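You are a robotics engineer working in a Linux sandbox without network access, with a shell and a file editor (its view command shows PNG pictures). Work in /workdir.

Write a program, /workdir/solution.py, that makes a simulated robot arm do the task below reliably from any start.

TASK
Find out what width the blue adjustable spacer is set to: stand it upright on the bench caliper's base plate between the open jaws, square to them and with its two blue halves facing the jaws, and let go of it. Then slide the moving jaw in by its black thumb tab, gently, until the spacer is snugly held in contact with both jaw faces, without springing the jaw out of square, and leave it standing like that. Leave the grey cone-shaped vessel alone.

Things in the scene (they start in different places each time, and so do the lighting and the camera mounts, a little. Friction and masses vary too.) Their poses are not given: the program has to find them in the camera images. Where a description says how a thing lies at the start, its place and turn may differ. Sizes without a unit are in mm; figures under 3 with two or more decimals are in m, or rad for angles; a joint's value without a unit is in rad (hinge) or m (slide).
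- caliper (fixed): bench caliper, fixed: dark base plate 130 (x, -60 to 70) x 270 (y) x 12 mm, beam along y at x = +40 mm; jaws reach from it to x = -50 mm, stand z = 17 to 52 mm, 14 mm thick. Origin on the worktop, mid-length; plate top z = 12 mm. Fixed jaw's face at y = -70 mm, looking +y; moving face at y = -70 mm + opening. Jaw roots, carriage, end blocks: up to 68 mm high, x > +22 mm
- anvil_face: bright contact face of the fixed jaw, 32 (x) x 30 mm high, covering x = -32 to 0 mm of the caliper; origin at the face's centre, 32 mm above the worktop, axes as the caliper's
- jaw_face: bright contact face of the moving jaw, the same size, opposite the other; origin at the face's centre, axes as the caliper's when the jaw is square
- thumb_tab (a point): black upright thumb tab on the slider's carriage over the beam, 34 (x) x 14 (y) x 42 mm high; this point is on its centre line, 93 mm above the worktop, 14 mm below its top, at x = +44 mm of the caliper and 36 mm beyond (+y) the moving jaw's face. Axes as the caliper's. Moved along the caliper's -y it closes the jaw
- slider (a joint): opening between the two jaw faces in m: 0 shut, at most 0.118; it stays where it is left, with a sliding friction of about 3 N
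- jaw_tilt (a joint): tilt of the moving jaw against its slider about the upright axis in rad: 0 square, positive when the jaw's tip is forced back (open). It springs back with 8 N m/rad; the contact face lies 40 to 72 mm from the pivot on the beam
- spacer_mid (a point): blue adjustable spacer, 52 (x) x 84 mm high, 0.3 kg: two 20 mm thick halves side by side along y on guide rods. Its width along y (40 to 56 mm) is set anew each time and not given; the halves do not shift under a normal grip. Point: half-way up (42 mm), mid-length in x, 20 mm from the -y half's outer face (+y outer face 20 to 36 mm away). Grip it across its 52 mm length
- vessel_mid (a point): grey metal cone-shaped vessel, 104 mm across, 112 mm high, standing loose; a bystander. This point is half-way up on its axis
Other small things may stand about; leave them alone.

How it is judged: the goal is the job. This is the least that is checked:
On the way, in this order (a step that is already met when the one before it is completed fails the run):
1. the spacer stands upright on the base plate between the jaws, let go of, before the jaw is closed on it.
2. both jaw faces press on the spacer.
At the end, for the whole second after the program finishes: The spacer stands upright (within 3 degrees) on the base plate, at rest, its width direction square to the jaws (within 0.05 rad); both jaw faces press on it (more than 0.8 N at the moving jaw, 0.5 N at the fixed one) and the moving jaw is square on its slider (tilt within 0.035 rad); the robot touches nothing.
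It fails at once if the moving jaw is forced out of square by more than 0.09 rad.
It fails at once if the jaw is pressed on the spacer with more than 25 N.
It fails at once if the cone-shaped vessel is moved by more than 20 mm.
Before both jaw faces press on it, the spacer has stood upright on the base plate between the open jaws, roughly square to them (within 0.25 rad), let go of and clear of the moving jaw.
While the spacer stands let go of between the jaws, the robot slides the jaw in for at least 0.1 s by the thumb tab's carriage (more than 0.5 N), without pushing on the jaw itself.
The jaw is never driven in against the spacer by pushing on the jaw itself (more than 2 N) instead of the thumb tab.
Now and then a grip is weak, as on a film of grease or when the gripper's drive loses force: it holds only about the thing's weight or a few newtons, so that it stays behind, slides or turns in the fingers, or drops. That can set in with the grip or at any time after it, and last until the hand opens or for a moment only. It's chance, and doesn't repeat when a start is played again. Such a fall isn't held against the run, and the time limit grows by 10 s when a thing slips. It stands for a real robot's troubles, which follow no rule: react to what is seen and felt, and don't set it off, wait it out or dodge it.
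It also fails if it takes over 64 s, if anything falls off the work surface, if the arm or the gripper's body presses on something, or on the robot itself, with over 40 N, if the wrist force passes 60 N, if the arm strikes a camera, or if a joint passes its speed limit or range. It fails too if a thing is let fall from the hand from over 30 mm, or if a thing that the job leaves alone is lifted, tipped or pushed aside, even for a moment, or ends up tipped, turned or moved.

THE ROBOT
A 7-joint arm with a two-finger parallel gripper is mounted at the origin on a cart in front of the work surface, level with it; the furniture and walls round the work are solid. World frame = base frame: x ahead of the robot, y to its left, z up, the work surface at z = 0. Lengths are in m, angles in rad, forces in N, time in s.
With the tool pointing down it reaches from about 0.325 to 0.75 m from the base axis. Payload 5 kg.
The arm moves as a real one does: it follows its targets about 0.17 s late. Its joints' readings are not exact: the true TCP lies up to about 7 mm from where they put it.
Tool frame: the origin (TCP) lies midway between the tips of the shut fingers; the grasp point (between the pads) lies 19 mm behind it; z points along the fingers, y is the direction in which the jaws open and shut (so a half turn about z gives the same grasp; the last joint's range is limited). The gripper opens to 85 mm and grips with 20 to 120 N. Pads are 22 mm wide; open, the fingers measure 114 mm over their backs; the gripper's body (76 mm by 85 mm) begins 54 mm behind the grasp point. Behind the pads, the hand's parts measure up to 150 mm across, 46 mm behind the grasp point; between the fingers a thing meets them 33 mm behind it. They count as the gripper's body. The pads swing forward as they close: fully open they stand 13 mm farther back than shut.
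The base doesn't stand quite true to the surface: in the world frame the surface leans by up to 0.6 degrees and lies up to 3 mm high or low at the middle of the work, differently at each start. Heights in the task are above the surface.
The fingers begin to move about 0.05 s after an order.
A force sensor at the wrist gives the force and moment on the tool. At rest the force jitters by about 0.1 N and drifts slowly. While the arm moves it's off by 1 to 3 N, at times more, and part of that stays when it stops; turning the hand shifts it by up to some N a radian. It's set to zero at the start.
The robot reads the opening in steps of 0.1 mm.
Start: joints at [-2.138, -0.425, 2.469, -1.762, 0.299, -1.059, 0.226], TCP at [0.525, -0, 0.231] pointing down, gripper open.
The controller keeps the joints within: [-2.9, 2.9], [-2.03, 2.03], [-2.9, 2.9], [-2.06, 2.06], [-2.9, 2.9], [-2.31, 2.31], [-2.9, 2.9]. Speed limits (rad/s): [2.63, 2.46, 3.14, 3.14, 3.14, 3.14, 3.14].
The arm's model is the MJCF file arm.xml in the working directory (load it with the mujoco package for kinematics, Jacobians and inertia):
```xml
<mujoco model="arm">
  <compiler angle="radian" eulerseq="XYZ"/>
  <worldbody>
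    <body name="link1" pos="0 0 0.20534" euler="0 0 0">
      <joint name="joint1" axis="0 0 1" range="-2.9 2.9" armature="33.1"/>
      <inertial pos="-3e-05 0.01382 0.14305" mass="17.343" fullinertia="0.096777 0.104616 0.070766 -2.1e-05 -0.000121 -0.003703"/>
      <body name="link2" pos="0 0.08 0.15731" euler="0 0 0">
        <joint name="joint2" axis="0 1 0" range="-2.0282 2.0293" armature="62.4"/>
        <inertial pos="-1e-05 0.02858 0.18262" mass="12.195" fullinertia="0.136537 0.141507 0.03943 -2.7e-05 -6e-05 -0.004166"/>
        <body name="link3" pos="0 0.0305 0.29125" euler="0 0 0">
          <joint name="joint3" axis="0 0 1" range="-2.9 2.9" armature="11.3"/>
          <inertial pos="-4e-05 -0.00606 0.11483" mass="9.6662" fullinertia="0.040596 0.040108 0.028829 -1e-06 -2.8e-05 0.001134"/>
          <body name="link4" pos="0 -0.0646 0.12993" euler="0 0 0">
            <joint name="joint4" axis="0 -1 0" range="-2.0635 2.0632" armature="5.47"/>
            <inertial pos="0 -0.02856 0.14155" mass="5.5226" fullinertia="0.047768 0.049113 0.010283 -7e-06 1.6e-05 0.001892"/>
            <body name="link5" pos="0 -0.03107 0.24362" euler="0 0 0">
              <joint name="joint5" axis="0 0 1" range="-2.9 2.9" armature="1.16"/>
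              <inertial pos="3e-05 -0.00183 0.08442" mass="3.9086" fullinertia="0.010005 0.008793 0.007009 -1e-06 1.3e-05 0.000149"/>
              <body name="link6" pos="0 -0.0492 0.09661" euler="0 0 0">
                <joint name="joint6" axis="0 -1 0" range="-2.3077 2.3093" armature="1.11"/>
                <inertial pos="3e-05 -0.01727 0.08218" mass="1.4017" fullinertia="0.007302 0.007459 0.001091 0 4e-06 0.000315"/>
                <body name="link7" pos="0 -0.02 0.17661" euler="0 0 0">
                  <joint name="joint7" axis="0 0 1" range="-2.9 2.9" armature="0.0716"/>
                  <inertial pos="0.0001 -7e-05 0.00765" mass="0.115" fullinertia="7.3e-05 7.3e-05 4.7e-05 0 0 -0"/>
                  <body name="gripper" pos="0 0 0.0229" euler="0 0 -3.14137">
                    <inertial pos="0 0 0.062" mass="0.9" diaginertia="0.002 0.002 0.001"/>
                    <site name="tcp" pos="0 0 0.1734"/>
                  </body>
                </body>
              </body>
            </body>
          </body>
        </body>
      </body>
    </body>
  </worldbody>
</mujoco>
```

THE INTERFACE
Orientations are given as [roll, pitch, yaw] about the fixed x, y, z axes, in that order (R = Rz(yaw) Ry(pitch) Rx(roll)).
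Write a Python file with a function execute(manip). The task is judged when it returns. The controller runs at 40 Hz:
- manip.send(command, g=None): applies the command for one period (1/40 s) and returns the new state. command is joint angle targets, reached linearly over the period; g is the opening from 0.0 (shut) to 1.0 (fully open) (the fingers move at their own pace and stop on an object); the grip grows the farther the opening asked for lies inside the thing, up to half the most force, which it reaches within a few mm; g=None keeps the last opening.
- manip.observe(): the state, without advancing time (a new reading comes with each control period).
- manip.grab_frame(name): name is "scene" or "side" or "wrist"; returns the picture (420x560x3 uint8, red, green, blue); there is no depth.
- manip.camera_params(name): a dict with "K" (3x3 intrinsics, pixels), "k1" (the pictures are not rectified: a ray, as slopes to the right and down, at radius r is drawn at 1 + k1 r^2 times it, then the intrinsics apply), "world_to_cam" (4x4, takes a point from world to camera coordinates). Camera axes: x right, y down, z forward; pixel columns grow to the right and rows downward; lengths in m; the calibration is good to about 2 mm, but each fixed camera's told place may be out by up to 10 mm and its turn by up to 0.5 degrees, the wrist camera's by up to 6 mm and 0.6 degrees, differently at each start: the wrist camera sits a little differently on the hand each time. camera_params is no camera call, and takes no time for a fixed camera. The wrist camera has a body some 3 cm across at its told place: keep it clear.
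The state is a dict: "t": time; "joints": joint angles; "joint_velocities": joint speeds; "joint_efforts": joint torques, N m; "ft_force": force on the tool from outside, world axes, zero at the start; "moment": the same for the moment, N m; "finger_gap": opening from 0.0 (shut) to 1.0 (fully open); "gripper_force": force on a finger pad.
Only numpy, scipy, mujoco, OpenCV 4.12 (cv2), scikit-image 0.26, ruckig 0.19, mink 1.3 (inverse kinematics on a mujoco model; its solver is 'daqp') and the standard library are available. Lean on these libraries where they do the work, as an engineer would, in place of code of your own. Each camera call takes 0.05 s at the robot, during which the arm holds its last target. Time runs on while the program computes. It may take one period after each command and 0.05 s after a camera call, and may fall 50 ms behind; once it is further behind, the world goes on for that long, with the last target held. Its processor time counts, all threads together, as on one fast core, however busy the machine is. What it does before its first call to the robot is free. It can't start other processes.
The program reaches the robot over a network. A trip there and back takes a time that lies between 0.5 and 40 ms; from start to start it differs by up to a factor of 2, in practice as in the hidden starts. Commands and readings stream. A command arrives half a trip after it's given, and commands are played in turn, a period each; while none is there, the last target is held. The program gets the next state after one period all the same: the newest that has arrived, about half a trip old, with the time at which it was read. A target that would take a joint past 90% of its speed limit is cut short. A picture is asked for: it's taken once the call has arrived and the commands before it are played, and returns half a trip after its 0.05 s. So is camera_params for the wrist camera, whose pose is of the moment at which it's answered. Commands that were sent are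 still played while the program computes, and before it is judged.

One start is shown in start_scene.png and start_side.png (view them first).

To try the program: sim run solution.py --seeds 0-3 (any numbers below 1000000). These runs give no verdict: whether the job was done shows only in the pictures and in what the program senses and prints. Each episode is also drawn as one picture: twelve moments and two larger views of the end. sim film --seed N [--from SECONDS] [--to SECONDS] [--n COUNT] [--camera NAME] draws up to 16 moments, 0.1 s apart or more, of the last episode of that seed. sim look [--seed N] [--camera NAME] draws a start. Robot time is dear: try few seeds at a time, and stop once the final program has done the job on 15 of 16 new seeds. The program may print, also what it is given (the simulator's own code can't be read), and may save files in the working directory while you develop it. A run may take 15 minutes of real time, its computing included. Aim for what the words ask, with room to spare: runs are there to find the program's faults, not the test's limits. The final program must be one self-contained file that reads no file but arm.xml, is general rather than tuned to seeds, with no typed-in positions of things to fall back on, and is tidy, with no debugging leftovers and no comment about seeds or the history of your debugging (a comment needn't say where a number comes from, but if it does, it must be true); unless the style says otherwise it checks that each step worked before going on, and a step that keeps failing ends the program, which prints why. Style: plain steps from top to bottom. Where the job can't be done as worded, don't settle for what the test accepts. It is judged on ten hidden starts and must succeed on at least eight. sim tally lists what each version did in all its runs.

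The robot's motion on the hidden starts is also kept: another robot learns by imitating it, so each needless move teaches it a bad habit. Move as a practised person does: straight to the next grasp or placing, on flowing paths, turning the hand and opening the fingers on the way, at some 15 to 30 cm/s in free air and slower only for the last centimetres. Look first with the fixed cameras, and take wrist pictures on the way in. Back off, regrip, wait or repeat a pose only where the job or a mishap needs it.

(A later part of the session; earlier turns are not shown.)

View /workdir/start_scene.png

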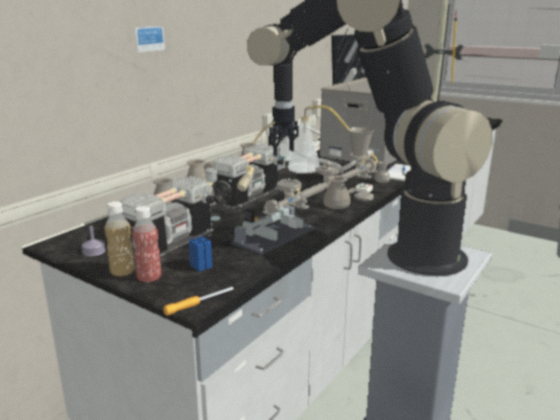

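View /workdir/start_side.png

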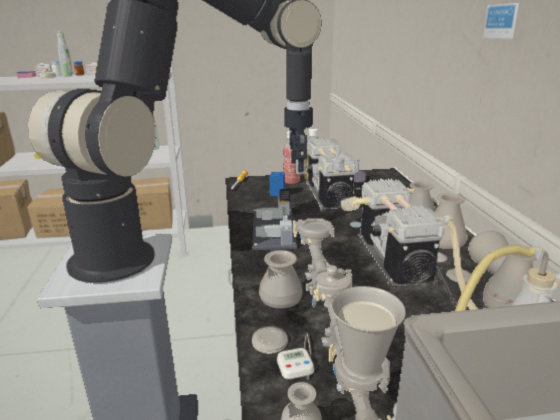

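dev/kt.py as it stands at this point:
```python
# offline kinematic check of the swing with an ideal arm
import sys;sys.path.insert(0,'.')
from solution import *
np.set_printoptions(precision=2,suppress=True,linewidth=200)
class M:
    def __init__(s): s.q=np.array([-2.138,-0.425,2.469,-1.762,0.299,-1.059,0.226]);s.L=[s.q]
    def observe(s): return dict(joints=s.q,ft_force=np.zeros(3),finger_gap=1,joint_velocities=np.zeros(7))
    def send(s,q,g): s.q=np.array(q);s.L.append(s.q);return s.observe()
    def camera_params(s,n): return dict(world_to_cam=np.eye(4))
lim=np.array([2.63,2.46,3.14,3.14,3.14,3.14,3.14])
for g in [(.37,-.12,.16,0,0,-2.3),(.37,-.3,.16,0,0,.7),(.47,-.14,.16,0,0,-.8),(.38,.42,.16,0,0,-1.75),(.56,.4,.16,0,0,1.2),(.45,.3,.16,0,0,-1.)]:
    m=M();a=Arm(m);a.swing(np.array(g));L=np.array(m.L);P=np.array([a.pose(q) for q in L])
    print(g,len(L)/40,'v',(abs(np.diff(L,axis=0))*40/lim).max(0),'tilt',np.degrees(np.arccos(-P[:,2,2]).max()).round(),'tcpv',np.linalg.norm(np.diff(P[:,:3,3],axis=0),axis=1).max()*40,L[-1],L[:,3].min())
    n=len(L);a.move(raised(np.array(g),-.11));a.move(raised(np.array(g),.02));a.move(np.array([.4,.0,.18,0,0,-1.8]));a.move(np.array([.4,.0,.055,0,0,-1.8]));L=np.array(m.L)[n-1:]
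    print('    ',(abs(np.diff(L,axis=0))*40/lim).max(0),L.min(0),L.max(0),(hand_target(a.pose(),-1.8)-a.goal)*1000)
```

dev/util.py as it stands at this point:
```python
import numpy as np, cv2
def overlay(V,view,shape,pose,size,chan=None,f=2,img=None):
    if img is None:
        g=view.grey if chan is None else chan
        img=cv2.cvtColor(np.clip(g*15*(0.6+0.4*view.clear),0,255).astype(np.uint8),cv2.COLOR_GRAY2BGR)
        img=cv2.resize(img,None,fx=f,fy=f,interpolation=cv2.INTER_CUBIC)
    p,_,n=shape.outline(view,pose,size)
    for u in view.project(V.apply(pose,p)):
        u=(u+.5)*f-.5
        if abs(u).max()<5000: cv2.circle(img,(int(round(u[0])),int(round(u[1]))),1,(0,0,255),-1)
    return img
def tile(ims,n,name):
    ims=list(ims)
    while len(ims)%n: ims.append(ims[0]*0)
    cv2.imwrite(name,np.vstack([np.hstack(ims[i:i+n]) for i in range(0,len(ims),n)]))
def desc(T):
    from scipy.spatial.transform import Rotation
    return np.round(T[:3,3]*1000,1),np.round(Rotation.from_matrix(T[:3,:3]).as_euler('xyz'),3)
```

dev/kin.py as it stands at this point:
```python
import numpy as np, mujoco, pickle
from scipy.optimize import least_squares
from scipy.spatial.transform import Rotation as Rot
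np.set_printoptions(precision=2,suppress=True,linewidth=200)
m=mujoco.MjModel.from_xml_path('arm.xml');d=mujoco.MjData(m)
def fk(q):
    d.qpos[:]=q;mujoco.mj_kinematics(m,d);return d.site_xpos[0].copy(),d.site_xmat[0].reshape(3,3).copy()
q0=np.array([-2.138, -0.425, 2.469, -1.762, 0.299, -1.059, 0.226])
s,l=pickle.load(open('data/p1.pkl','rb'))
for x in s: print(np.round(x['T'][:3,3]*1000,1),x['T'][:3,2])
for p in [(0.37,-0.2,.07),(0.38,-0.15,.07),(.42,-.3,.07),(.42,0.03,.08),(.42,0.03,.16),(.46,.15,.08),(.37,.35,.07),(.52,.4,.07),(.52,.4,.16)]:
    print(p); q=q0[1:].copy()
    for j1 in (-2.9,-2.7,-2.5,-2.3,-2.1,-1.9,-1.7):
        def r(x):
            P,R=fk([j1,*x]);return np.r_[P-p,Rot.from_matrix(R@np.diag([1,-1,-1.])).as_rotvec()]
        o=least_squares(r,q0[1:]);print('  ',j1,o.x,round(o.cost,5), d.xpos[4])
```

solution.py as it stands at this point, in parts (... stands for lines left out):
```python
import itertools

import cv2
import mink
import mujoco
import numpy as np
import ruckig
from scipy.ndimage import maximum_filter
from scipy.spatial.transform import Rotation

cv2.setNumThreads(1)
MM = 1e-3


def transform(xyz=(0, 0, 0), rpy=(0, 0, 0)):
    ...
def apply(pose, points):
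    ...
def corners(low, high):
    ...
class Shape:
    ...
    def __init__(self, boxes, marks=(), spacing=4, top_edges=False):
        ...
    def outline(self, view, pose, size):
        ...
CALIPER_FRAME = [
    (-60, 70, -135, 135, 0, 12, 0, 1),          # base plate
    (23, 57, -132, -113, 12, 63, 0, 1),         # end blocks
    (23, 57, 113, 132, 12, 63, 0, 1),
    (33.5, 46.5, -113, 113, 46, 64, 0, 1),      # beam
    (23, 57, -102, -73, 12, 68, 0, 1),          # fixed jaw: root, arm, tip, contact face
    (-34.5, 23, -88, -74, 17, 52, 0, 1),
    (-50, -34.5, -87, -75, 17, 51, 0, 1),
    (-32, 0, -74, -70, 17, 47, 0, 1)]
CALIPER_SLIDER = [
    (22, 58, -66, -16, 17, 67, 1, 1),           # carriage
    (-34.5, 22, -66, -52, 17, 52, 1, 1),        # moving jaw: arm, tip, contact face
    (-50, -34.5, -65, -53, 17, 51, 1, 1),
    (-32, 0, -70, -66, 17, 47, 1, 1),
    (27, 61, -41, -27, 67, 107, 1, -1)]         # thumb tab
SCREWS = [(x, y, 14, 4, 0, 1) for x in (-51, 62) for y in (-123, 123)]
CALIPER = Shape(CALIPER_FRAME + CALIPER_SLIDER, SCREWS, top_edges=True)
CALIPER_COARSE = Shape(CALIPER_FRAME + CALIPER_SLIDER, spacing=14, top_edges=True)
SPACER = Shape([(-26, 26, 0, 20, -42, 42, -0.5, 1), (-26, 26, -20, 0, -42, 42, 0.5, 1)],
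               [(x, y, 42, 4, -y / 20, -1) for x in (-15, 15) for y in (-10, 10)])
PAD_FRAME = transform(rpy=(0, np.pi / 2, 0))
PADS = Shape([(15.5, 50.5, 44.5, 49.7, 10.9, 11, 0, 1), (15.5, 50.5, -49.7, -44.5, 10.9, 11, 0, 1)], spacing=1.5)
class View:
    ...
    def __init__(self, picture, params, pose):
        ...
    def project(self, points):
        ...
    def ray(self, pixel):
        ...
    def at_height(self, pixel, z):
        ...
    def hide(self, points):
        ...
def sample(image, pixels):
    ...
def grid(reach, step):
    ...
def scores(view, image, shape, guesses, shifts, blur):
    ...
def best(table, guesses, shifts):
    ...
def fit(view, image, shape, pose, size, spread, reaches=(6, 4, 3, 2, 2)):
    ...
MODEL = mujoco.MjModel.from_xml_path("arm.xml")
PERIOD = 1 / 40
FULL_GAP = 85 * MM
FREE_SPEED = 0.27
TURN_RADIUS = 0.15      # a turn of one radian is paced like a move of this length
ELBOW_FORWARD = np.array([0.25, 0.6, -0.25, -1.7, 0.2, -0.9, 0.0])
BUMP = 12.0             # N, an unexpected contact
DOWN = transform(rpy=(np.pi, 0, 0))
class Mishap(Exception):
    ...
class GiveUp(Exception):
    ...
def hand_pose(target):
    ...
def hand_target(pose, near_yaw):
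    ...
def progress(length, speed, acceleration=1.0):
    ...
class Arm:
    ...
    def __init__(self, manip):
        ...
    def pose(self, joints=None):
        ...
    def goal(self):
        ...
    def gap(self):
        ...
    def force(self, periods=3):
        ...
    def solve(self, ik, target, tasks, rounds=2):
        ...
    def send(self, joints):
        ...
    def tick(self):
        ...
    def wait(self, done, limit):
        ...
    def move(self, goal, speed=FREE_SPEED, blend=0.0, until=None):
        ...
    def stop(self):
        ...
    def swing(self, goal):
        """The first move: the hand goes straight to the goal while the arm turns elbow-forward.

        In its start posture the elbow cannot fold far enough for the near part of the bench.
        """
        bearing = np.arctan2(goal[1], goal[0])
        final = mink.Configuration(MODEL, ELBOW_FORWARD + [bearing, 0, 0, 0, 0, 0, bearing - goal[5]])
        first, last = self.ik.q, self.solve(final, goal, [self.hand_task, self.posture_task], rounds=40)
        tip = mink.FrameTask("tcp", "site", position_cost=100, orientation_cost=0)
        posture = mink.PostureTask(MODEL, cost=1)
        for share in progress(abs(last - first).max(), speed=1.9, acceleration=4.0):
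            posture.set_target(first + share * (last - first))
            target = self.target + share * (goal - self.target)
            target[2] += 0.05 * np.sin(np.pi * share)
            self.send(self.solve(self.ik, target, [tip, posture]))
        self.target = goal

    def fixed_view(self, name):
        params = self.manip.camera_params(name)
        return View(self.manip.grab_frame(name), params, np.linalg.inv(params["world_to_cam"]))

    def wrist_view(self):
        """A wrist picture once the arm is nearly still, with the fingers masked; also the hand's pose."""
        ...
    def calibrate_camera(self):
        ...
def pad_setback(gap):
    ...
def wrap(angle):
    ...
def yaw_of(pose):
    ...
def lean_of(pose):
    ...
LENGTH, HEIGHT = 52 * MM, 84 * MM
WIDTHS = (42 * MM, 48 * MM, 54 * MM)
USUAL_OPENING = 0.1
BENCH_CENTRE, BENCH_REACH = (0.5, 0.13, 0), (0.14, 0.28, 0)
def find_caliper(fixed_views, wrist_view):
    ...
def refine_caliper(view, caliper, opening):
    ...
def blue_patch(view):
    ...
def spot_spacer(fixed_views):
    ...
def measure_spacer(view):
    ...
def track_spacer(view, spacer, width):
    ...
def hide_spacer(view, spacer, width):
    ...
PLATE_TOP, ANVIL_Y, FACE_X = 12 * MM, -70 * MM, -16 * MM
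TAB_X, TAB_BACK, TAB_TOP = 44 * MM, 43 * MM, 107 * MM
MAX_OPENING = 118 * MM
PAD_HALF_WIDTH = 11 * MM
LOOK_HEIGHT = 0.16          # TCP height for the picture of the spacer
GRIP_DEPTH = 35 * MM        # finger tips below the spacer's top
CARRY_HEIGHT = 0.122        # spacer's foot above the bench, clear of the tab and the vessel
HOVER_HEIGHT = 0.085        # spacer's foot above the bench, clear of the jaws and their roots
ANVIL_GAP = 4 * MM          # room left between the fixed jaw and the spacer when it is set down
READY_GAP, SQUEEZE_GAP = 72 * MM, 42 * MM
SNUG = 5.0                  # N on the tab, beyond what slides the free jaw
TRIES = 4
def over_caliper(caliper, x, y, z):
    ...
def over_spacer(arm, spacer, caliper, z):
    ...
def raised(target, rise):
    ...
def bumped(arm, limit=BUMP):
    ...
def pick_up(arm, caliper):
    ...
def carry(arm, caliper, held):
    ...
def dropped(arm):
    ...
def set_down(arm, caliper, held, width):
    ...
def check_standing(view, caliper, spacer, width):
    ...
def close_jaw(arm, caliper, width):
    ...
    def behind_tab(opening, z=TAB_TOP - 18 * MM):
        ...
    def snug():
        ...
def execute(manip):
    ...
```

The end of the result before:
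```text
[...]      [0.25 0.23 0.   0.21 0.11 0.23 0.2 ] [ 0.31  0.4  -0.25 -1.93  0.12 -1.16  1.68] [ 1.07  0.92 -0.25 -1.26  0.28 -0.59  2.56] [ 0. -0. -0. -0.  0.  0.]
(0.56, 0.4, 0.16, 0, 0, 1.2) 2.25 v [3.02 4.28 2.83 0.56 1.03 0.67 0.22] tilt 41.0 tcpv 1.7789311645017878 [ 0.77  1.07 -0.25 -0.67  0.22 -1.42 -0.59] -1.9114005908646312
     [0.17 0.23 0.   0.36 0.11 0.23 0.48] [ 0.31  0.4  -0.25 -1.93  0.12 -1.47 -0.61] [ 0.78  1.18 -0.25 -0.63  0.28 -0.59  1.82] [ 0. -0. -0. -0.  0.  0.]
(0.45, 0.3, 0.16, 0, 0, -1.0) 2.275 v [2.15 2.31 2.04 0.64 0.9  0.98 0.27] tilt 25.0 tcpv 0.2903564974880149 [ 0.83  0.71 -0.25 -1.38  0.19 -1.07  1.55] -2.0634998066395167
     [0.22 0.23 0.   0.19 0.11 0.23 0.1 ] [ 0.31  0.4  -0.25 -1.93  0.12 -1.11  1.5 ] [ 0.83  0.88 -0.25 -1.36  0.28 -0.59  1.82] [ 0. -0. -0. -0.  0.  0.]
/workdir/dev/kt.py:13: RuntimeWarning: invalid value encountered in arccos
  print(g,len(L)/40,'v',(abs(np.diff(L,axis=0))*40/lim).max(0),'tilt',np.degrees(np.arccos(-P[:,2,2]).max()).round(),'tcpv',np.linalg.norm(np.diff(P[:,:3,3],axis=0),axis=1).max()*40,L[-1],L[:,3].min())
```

```bash
cd /workdir; cat > dev/kt2.py <<'E'
exec(open('dev/kt.py').read().split('for g in')[0])
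m=M();a=Arm(m);a.swing(np.array((.47,-.14,.16,0,0,-.8)))
for q in m.L[::2]: print(q,a.pose(q)[:3,3],a.pose(q)[:3,2])
E
python dev/kt2.py
```

```text
[-2.14 -0.42  2.47 -1.76  0.3  -1.06  0.23] [0.53 0.   0.23] [-0. -0. -1.]
[-2.14 -0.43  2.47 -1.76  0.3  -1.06  0.23] [0.53 0.   0.23] [ 0. -0. -1.]
[-2.14 -0.43  2.47 -1.76  0.3  -1.06  0.23] [ 0.52 -0.    0.23] [ 0. -0. -1.]
[-2.13 -0.43  2.46 -1.77  0.3  -1.06  0.23] [ 0.52 -0.    0.23] [ 0. -0. -1.]
[-2.12 -0.43  2.45 -1.77  0.3  -1.06  0.23] [ 0.52 -0.    0.23] [ 0.   -0.01 -1.  ]
[-2.1  -0.43  2.43 -1.78  0.3  -1.05  0.23] [ 0.52 -0.    0.23] [ 0.01 -0.02 -1.  ]
[-2.08 -0.43  2.4  -1.79  0.3  -1.05  0.23] [ 0.52 -0.    0.23] [ 0.01 -0.02 -1.  ]
[-2.05 -0.43  2.36 -1.8   0.3  -1.04  0.24] [ 0.52 -0.01  0.24] [ 0.02 -0.04 -1.  ]
[-2.01 -0.43  2.32 -1.82  0.3  -1.03  0.24] [ 0.52 -0.01  0.24] [ 0.03 -0.05 -1.  ]
[-1.97 -0.43  2.27 -1.84  0.3  -1.02  0.25] [ 0.52 -0.01  0.24] [ 0.04 -0.06 -1.  ]
[-1.93 -0.42  2.21 -1.87  0.3  -1.    0.26] [ 0.52 -0.02  0.24] [ 0.06 -0.07 -1.  ]
[-1.88 -0.41  2.15 -1.9   0.31 -0.97  0.26] [ 0.52 -0.02  0.24] [ 0.08 -0.07 -0.99]
[-1.83 -0.39  2.09 -1.94  0.31 -0.94  0.27] [ 0.51 -0.03  0.25] [ 0.11 -0.06 -0.99]
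[-1.78 -0.34  2.02 -1.99  0.3  -0.89  0.28] [ 0.51 -0.03  0.25] [ 0.14 -0.03 -0.99]
[-1.72 -0.26  1.94 -2.04  0.29 -0.84  0.29] [ 0.51 -0.04  0.25] [ 0.18  0.02 -0.98]
[-1.68 -0.18  1.87 -2.06  0.28 -0.82  0.3 ] [ 0.51 -0.04  0.25] [ 0.21  0.07 -0.98]
[-1.68 -0.14  1.85 -2.06  0.29 -0.82  0.31] [ 0.51 -0.05  0.25] [ 0.22  0.12 -0.97]
[-1.49  0.14  1.52 -1.99  0.25 -0.9   0.32] [ 0.51 -0.06  0.26] [ 0.25  0.33 -0.91]
[-1.31  0.2   1.34 -1.95  0.18 -0.96  0.33] [ 0.5  -0.05  0.25] [ 0.18  0.33 -0.93]
[-1.25  0.22  1.24 -1.92  0.18 -0.99  0.34] [ 0.5  -0.06  0.25] [ 0.17  0.34 -0.92]
[-1.18  0.23  1.14 -1.89  0.18 -1.02  0.34] [ 0.5  -0.06  0.25] [ 0.16  0.35 -0.92]
[-1.12  0.25  1.04 -1.86  0.18 -1.03  0.35] [ 0.5  -0.07  0.25] [ 0.16  0.35 -0.93]
[-1.05  0.26  0.95 -1.83  0.18 -1.05  0.36] [ 0.5  -0.07  0.24] [ 0.15  0.34 -0.93]
[-0.98  0.28  0.85 -1.81  0.18 -1.06  0.37] [ 0.49 -0.08  0.24] [ 0.15  0.34 -0.93]
[-0.91  0.29  0.76 -1.79  0.18 -1.06  0.38] [ 0.49 -0.08  0.24] [ 0.14  0.33 -0.93]
[-0.83  0.31  0.67 -1.76  0.18 -1.07  0.39] [ 0.49 -0.09  0.23] [ 0.13  0.32 -0.94]
[-0.76  0.32  0.57 -1.74  0.18 -1.07  0.4 ] [ 0.49 -0.09  0.23] [ 0.13  0.3  -0.95]
[-0.68  0.34  0.48 -1.72  0.17 -1.07  0.41] [ 0.49 -0.1   0.22] [ 0.12  0.28 -0.95]
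[-0.61  0.36  0.39 -1.7   0.17 -1.06  0.42] [ 0.48 -0.1   0.21] [ 0.11  0.26 -0.96]
[-0.53  0.39  0.3  -1.68  0.17 -1.05  0.43] [ 0.48 -0.11  0.21] [ 0.1   0.24 -0.97]
[-0.45  0.41  0.21 -1.66  0.17 -1.05  0.43] [ 0.48 -0.11  0.2 ] [ 0.09  0.21 -0.97]
[-0.37  0.44  0.13 -1.64  0.17 -1.04  0.44] [ 0.48 -0.12  0.19] [ 0.08  0.18 -0.98]
[-0.3   0.47  0.05 -1.63  0.17 -1.03  0.45] [ 0.48 -0.12  0.19] [ 0.07  0.15 -0.99]
[-0.24  0.49 -0.02 -1.61  0.17 -1.02  0.46] [ 0.48 -0.13  0.18] [ 0.05  0.12 -0.99]
[-0.18  0.52 -0.08 -1.6   0.17 -1.01  0.46] [ 0.47 -0.13  0.18] [ 0.04  0.1  -0.99]
[-0.13  0.55 -0.13 -1.59  0.17 -1.    0.47] [ 0.47 -0.13  0.17] [ 0.03  0.07 -1.  ]
[-0.09  0.57 -0.17 -1.58  0.17 -1.    0.47] [ 0.47 -0.14  0.17] [ 0.02  0.05 -1.  ]
[-0.06  0.58 -0.2  -1.58  0.17 -0.99  0.48] [ 0.47 -0.14  0.16] [ 0.01  0.03 -1.  ]
[-0.04  0.6  -0.23 -1.57  0.17 -0.99  0.48] [ 0.47 -0.14  0.16] [ 0.01  0.02 -1.  ]
[-0.03  0.6  -0.24 -1.57  0.17 -0.99  0.48] [ 0.47 -0.14  0.16] [ 0.    0.01 -1.  ]
[-0.02  0.61 -0.25 -1.57  0.17 -0.98  0.48] [ 0.47 -0.14  0.16] [ 0.  0. -1.]
[-0.02  0.61 -0.25 -1.57  0.17 -0.98  0.48] [ 0.47 -0.14  0.16] [ 0.  0. -1.]
[-0.02  0.61 -0.25 -1.57  0.17 -0.98  0.48] [ 0.47 -0.14  0.16] [ 0.  0. -1.]
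```

```bash
cd /workdir; python - <<'E'
s=open('solution.py').read()
a=s.index('        tip = mink.FrameTask');b=s.index('    def fixed_view')
s=s[:a]+'''
        def curve(share, bend):
            return first + share * (last - first) + 4 * share * (1 - share) * bend

        def detour(bend):
            misses = [0.02 * bend]
            for share in np.linspace(0.15, 0.85, 5):
                joints = curve(share, bend)
                pose = self.pose(joints)
                line = self.target + share * (goal - self.target)
                misses += [pose[:3, 3] - line[:3] - (0, 0, 0.04 * np.sin(np.pi * share)), 0.1 * pose[:2, 2],
                           5 * np.maximum(abs(joints) - MODEL.jnt_range[:, 1] + 0.07, 0)]
            return np.concatenate(misses)

        bend = least_squares(detour, np.zeros(7), max_nfev=15).x
        for share in progress((abs(last - first) + 4 * abs(bend)).max(), speed=2.1, acceleration=4.5):
            self.send(curve(share, bend))
        self.ik.update(last)
        self.target = goal

'''+s[b:]
s=s.replace("from scipy.spatial","from scipy.optimize import least_squares\nfrom scipy.spatial")
open('solution.py','w').write(s)
E
OMP_NUM_THREADS=1 python dev/kt.py 2>&1 | grep tilt; python dev/kt2.py | awk 'NR%4==1'; sed -i 's/(.47,-.14,.16,0,0,-.8)/(.56,.4,.16,0,0,1.2)/' dev/kt2.py;  python dev/kt2.py | awk 'NR%4==1'
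```

```text
  print(g,len(L)/40,'v',(abs(np.diff(L,axis=0))*40/lim).max(0),'tilt',np.degrees(np.arccos(-P[:,2,2]).max()).round(),'tcpv',np.linalg.norm(np.diff(P[:,:3,3],axis=0),axis=1).max()*40,L[-1],L[:,3].min())
(0.37, -0.12, 0.16, 0, 0, -2.3) 2.05 v [0.64 0.26 0.65 0.12 0.07 0.1  0.42] tilt 12.0 tcpv 0.2740611283444316 [ 0.02  0.41 -0.25 -1.9   0.13 -0.85  2.  ] -1.9971693081543005
(0.37, -0.3, 0.16, 0, 0, 0.7) 2.225 v [0.48 0.3  0.63 0.2  0.1  0.02 0.34] tilt 13.0 tcpv 0.3082501947038617 [-0.4   0.58 -0.25 -1.62  0.17 -0.96 -1.41] -1.998057819959263
(0.47, -0.14, 0.16, 0, 0, -0.8) 2.275 v [0.57 0.3  0.62 0.21 0.11 0.06 0.05] tilt 14.0 tcpv 0.22789451408167416 [-0.02  0.61 -0.25 -1.57  0.17 -0.98  0.48] -2.000827561593205
(0.38, 0.42, 0.16, 0, 0, -1.75) 2.425 v [0.76 0.34 0.59 0.31 0.11 0.06 0.43] tilt nan tcpv 0.3668377797662179 [ 1.07  0.77 -0.25 -1.28  0.19 -1.12  2.55] -1.9964510677946778
(0.56, 0.4, 0.16, 0, 0, 1.2) 2.5 v [0.66 0.42 0.54 0.52 0.19 0.22 0.14] tilt nan tcpv 0.3039294264251544 [ 0.77  1.07 -0.25 -0.67  0.22 -1.42 -0.59] -1.9960272116116555
(0.45, 0.3, 0.16, 0, 0, -1.0) 2.425 v [0.74 0.32 0.61 0.27 0.11 0.06 0.25] tilt nan tcpv 0.3158033021732066 [ 0.83  0.71 -0.25 -1.38  0.19 -1.07  1.55] -1.9991187988495933
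[-2.14 -0.42  2.47 -1.76  0.3  -1.06  0.23] [0.53 0.   0.23] [-0. -0. -1.]
[-2.12 -0.42  2.45 -1.77  0.29 -1.06  0.23] [ 0.52 -0.    0.23] [ 0.01 -0.01 -1.  ]
[-2.03 -0.37  2.33 -1.83  0.25 -1.03  0.24] [ 0.52 -0.02  0.25] [ 0.04 -0.04 -1.  ]
[-1.84 -0.28  2.09 -1.91  0.19 -1.    0.27] [ 0.52 -0.05  0.27] [ 0.11 -0.05 -0.99]
[-1.61 -0.16  1.79 -1.98  0.13 -0.97  0.3 ] [ 0.51 -0.07  0.28] [ 0.17 -0.02 -0.99]
[-1.35 -0.04  1.47 -2.    0.09 -0.95  0.33] [ 0.5  -0.07  0.28] [ 0.19  0.06 -0.98]
[-1.09  0.09  1.13 -1.98  0.08 -0.94  0.37] [ 0.49 -0.07  0.25] [ 0.18  0.15 -0.97]
[-0.81  0.23  0.77 -1.92  0.08 -0.94  0.4 ] [ 0.48 -0.07  0.22] [ 0.13  0.21 -0.97]
[-0.51  0.37  0.38 -1.82  0.1  -0.95  0.43] [ 0.47 -0.08  0.18] [ 0.07  0.21 -0.98]
[-0.23  0.51  0.02 -1.69  0.13 -0.96  0.46] [ 0.46 -0.11  0.15] [ 0.01  0.12 -0.99]
[-0.06  0.59 -0.19 -1.59  0.16 -0.98  0.48] [ 0.47 -0.13  0.16] [-0.    0.03 -1.  ]
[-0.02  0.61 -0.25 -1.57  0.17 -0.98  0.48] [ 0.47 -0.14  0.16] [-0.  0. -1.]
[-2.14 -0.42  2.47 -1.76  0.3  -1.06  0.23] [0.53 0.   0.23] [-0. -0. -1.]
[-2.11 -0.42  2.45 -1.77  0.29 -1.05  0.22] [0.53 0.   0.23] [ 0.01 -0.01 -1.  ]
[-1.96 -0.37  2.35 -1.84  0.22 -1.01  0.18] [0.53 0.01 0.24] [ 0.06 -0.06 -1.  ]
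[-1.67 -0.28  2.13 -1.94  0.11 -0.95  0.11] [0.53 0.03 0.27] [ 0.16 -0.08 -0.98]
[-1.32 -0.15  1.86 -1.99  0.01 -0.91  0.02] [0.54 0.08 0.29] [ 0.24 -0.01 -0.97]
[-0.99 -0.    1.58 -1.98 -0.05 -0.9  -0.07] [0.53 0.14 0.29] [ 0.24  0.11 -0.96]
[-0.66  0.15  1.29 -1.9  -0.09 -0.91 -0.17] [0.53 0.2  0.28] [ 0.18  0.22 -0.96]
[-0.34  0.32  0.98 -1.76 -0.08 -0.97 -0.26] [0.53 0.25 0.25] [ 0.08  0.29 -0.95]
[-0.02  0.51  0.66 -1.55 -0.05 -1.05 -0.35] [0.53 0.29 0.2 ] [-0.03  0.29 -0.96]
[ 0.28  0.71  0.33 -1.27  0.03 -1.16 -0.44] [0.54 0.31 0.16] [-0.1   0.22 -0.97]
[ 0.56  0.91  0.01 -0.96  0.12 -1.29 -0.52] [0.55 0.34 0.14] [-0.08  0.1  -0.99]
[ 0.72  1.04 -0.19 -0.73  0.2  -1.39 -0.57] [0.56 0.38 0.15] [-0.02  0.02 -1.  ]
[ 0.77  1.07 -0.25 -0.67  0.22 -1.42 -0.59] [0.56 0.4  0.16] [-0.  0. -1.]
```

```bash
cd /workdir; python - <<'E'
s=open('solution.py').read()
s=s.replace("            return first + share * (last - first) + 4 * share * (1 - share) * bend\n",
"            bow = 4 * share * (1 - share) * ((1 - share) * bend[:7] + share * bend[7:])\n            return first + share * (last - first) + bow\n")
s=s.replace("misses = [0.02 * bend]","misses = [0.03 * bend]").replace("np.linspace(0.15, 0.85, 5)","np.linspace(0.1, 0.9, 7)")
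s=s.replace('''                misses += [pose[:3, 3] - line[:3] - (0, 0, 0.04 * np.sin(np.pi * share)), 0.1 * pose[:2, 2],
''','''                off = pose[:3, 3] - line[:3] - (0, 0, 0.04 * np.sin(np.pi * share))
                misses += [off * (1, 1, 2), 0.1 * pose[:2, 2],
''')
s=s.replace('''np.zeros(7), max_nfev=15).x
        for share in progress((abs(last - first) + 4 * abs(bend)).max(), speed=2.1, acceleration=4.5):
''','''np.zeros(14), max_nfev=15).x
        steepest = 20 * abs(np.diff([curve(share, bend) for share in np.linspace(0, 1, 21)], axis=0)).max()
        for share in progress(steepest, speed=2.0, acceleration=4.0):
''')
open('solution.py','w').write(s)
E
OMP_NUM_THREADS=1 python dev/kt.py 2>&1 | grep tilt; python dev/kt2.py | awk 'NR%4==1'
cat > dev/mk.py <<'E'
# builds dev/run.py = solution.py + a recorder (and optional extra patch file)
import sys
s=open('solution.py').read()
s+='''
import pickle,time,traceback
_exec=execute
class _Rec:
    def __init__(s,m): s.m=m;s.log=[];s.frames=[];s.ev=[];s.hook=None
    def observe(s): return s.m.observe()
    def send(s,q,g=None):
        if s.hook: g=s.hook(g)
        st=s.m.send(q,g);s.log.append((np.array(q),g,st));return st
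    def grab_frame(s,n):
        im=s.m.grab_frame(n);s.frames.append((n,im,s.m.observe()));return im
    def camera_params(s,n): return s.m.camera_params(n)
def _d(x):
    if isinstance(x,np.ndarray) and x.shape==(4,4): return '[%.1f %.1f %.1f|%.3f %.3f %.3f]'%(*(x[:3,3]*1000),*Rotation.from_matrix(x[:3,:3]).as_euler('xyz'))
    if isinstance(x,tuple): return ' '.join(_d(y) for y in x)
    if isinstance(x,float): return '%.4f'%x
    return '' if x is None else str(x)[:30]
def _wrap(name,rec):
    f=globals()[name]
    def g(*a,**k):
        t=rec.m.observe()['t'];r=f(*a,**k)
        if name=='fit': rec.ev.append((name,t,len(rec.frames)-1,a[0].pose,{id(SPACER):'SPACER',id(CALIPER):'CALIPER',id(PADS):'PADS'}[id(a[2])],r));return r
        rec.ev.append((name,t,rec.m.observe()['t'],_d(r)));return r
    globals()[name]=g
def execute(manip):
    rec=_Rec(manip)
    for n in ('fit','find_caliper','spot_spacer','measure_spacer','track_spacer','refine_caliper','pick_up','carry','set_down','close_jaw','check_standing','stand_up','lay_out'):
        if n in globals(): _wrap(n,rec)
    if '_extra' in globals(): _extra(rec)
    try: _exec(rec)
    except Exception: print(traceback.format_exc()[-500:])
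    pickle.dump((rec.log,rec.frames,rec.ev),open('data/new_%d.pkl'%time.time_ns(),'wb'))
'''
if len(sys.argv)>1: s+=open(sys.argv[1]).read()
open('dev/run.py','w').write(s)
E
cat > dev/go.sh <<'E'
#!/bin/bash
# usage: go.sh seed...   (EXTRA=patchfile)
cd /workdir; python dev/mk.py $EXTRA
for s in "$@"; do sim run dev/run.py --seeds $s | grep -v '^1 run'; mv data/new_*.pkl data/r$s.pkl; done
E
chmod +x dev/go.sh
cat > dev/show.py <<'E'
import sys,pickle;sys.path[:0]=['.','dev']
import solution as V
from solution import *
from util import *
np.set_printoptions(precision=1,suppress=True,linewidth=200)
d=mujoco.MjData(MODEL)
def fk(q):
    d.qpos[:]=q;mujoco.mj_kinematics(MODEL,d);T=np.eye(4);T[:3,:3]=d.site_xmat[0].reshape(3,3);T[:3,3]=d.site_xpos[0];return T
WP=pickle.load(open('data/s0.pkl','rb'))['wrist'][1]
def load(s): return pickle.load(open(f'data/r{s}.pkl','rb'))
def pics(s):
    log,fr,ev=load(s);out=[]
    for i,(n,im,st) in enumerate(fr):
        es=[e for e in ev if e[0]=='fit' and e[2]==i and e[4]!='PADS']
        if n!='wrist' or i<4: continue
        img=cv2.resize((255*(cv2.undistort(im,WP['K'],np.array([WP['k1'],0,0,0]))[...,::-1]/255.)**.7).astype(np.uint8),None,fx=1.5,fy=1.5)
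        for k in ('SPACER','CALIPER'):
            c=[e for e in es if e[4]==k]
            if c: e=max(c,key=lambda e:e[5][0]);overlay(V,View(im,WP,e[3]),getattr(V,k),e[5][1],e[5][2],f=1.5,img=img)
        cv2.putText(img,'%s t=%.1f'%(s,st['t']),(5,20),0,.6,(0,255,255));out.append(img)
    return out
def events(s):
    for e in load(s)[2]:
        if e[0]=='fit': print('      fit',e[4],'%.2f'%e[5][0],end=';')
        else: print('\n%-15s %.2f-%.2f %s'%e,end='')
    print()
def trace(s,a,b,k=2):
    for q,g,st in load(s)[0][::k]:
        if a<=st['t']<=b: print('%.2f'%st['t'],fk(q)[:3,3]*1000,fk(st['joints'])[:3,3]*1000,st['ft_force'],'gap %.1f/%.0f F %.0f'%(st['finger_gap']*85,g*85,st['gripper_force']))
if __name__=='__main__':
    s=sys.argv[1]
    if len(sys.argv)>2: trace(s,*map(float,sys.argv[2:4]),*map(int,sys.argv[4:]))
    else: events(s);tile(pics(s),2,'a.png')
E
dev/go.sh 3; python dev/show.py 3
```

View /workdir/a.png

```text
  print(g,len(L)/40,'v',(abs(np.diff(L,axis=0))*40/lim).max(0),'tilt',np.degrees(np.arccos(-P[:,2,2]).max()).round(),'tcpv',np.linalg.norm(np.diff(P[:,:3,3],axis=0),axis=1).max()*40,L[-1],L[:,3].min())
(0.37, -0.12, 0.16, 0, 0, -2.3) 2.375 v [0.6  0.32 0.64 0.17 0.15 0.2  0.35] tilt 8.0 tcpv 0.19066829357776977 [ 0.02  0.41 -0.25 -1.9   0.13 -0.85  2.  ] -2.003015863917727
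(0.37, -0.3, 0.16, 0, 0, 0.7) 2.35 v [0.52 0.34 0.64 0.17 0.22 0.13 0.32] tilt 8.0 tcpv 0.27525776933926915 [-0.4   0.58 -0.25 -1.62  0.17 -0.96 -1.41] -2.003963167984595
(0.47, -0.14, 0.16, 0, 0, -0.8) 2.3 v [0.63 0.35 0.64 0.17 0.25 0.09 0.05] tilt 10.0 tcpv 0.17848316196827876 [-0.02  0.61 -0.25 -1.57  0.17 -0.98  0.48] -2.0041532512309463
(0.38, 0.42, 0.16, 0, 0, -1.75) 2.6 v [0.76 0.31 0.52 0.24 0.25 0.05 0.4 ] tilt nan tcpv 0.2769746891042939 [ 1.07  0.77 -0.25 -1.28  0.19 -1.12  2.55] -2.0049938999823373
(0.56, 0.4, 0.16, 0, 0, 1.2) 2.85 v [0.69 0.41 0.45 0.36 0.32 0.2  0.12] tilt nan tcpv 0.2790891285852746 [ 0.77  1.07 -0.25 -0.67  0.22 -1.42 -0.59] -2.0053271219672624
(0.45, 0.3, 0.16, 0, 0, -1.0) 2.475 v [0.76 0.33 0.57 0.22 0.26 0.05 0.24] tilt 10.0 tcpv 0.2249909594842105 [ 0.83  0.71 -0.25 -1.38  0.19 -1.07  1.55] -2.004681956970903
[-2.14 -0.42  2.47 -1.76  0.3  -1.06  0.23] [0.53 0.   0.23] [-0. -0. -1.]
[-2.11 -0.41  2.45 -1.78  0.29 -1.05  0.22] [ 0.52 -0.    0.24] [ 0.01 -0.   -1.  ]
[-1.95 -0.31  2.31 -1.87  0.24 -1.01  0.19] [0.52 0.   0.25] [ 0.07  0.   -1.  ]
[-1.65 -0.13  2.06 -1.97  0.13 -0.97  0.13] [0.51 0.02 0.27] [ 0.13  0.05 -0.99]
[-1.29  0.07  1.79 -2.   -0.01 -0.99  0.05] [0.51 0.07 0.27] [ 0.12  0.13 -0.98]
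[-0.95  0.23  1.55 -1.93 -0.14 -1.06 -0.02] [0.51 0.12 0.26] [ 0.06  0.17 -0.98]
[-0.64  0.38  1.33 -1.79 -0.26 -1.16 -0.1 ] [0.52 0.17 0.25] [ 0.    0.16 -0.99]
[-0.35  0.5   1.13 -1.6  -0.34 -1.28 -0.18] [0.54 0.21 0.23] [-0.05  0.12 -0.99]
[-0.09  0.61  0.92 -1.38 -0.38 -1.41 -0.25] [0.55 0.25 0.22] [-0.09  0.05 -0.99]
[ 0.15  0.72  0.7  -1.15 -0.37 -1.5  -0.33] [0.56 0.27 0.21] [-0.11 -0.01 -0.99]
[ 0.36  0.82  0.46 -0.94 -0.29 -1.56 -0.41] [0.56 0.3  0.2 ] [-0.12 -0.05 -0.99]
[ 0.55  0.92  0.19 -0.78 -0.14 -1.56 -0.48] [0.56 0.34 0.19] [-0.09 -0.05 -0.99]
[ 0.69  1.01 -0.07 -0.69  0.06 -1.49 -0.54] [0.56 0.37 0.17] [-0.05 -0.03 -1.  ]
[ 0.76  1.06 -0.22 -0.67  0.19 -1.43 -0.58] [0.56 0.4  0.16] [-0.01 -0.01 -1.  ]
[ 0.77  1.07 -0.25 -0.67  0.22 -1.42 -0.59] [0.56 0.4  0.16] [-0. -0. -1.]
seed 3: stopped at 9.13 s: the force at the wrist passed 60 N (9.13 s, 0.71 s of it while the program computed)
  peaks (forces smoothed over 0.04 s; joint_speed as a share of its limit): {'wrist_N': 63.97, 'joint_speed': 0.76}
seed 3 drawn, picture: /workdir/pics/film_15_3.png
mv: cannot stat 'data/new_*.pkl': No such file or directory
Traceback (most recent call last):
  File "/workdir/dev/show.py", line 33, in <module>
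    else: events(s);tile(pics(s),2,'a.png')
          ~~~~~~^^^
  File "/workdir/dev/show.py", line 23, in events
    for e in load(s)[2]:
             ~~~~^^^
  File "/workdir/dev/show.py", line 10, in load
    def load(s): return pickle.load(open(f'data/r{s}.pkl','rb'))
                                    ~~~~^^^^^^^^^^^^^^^^^^^^^^^
FileNotFoundError: [Errno 2] No such file or directory: 'data/r3.pkl'
```

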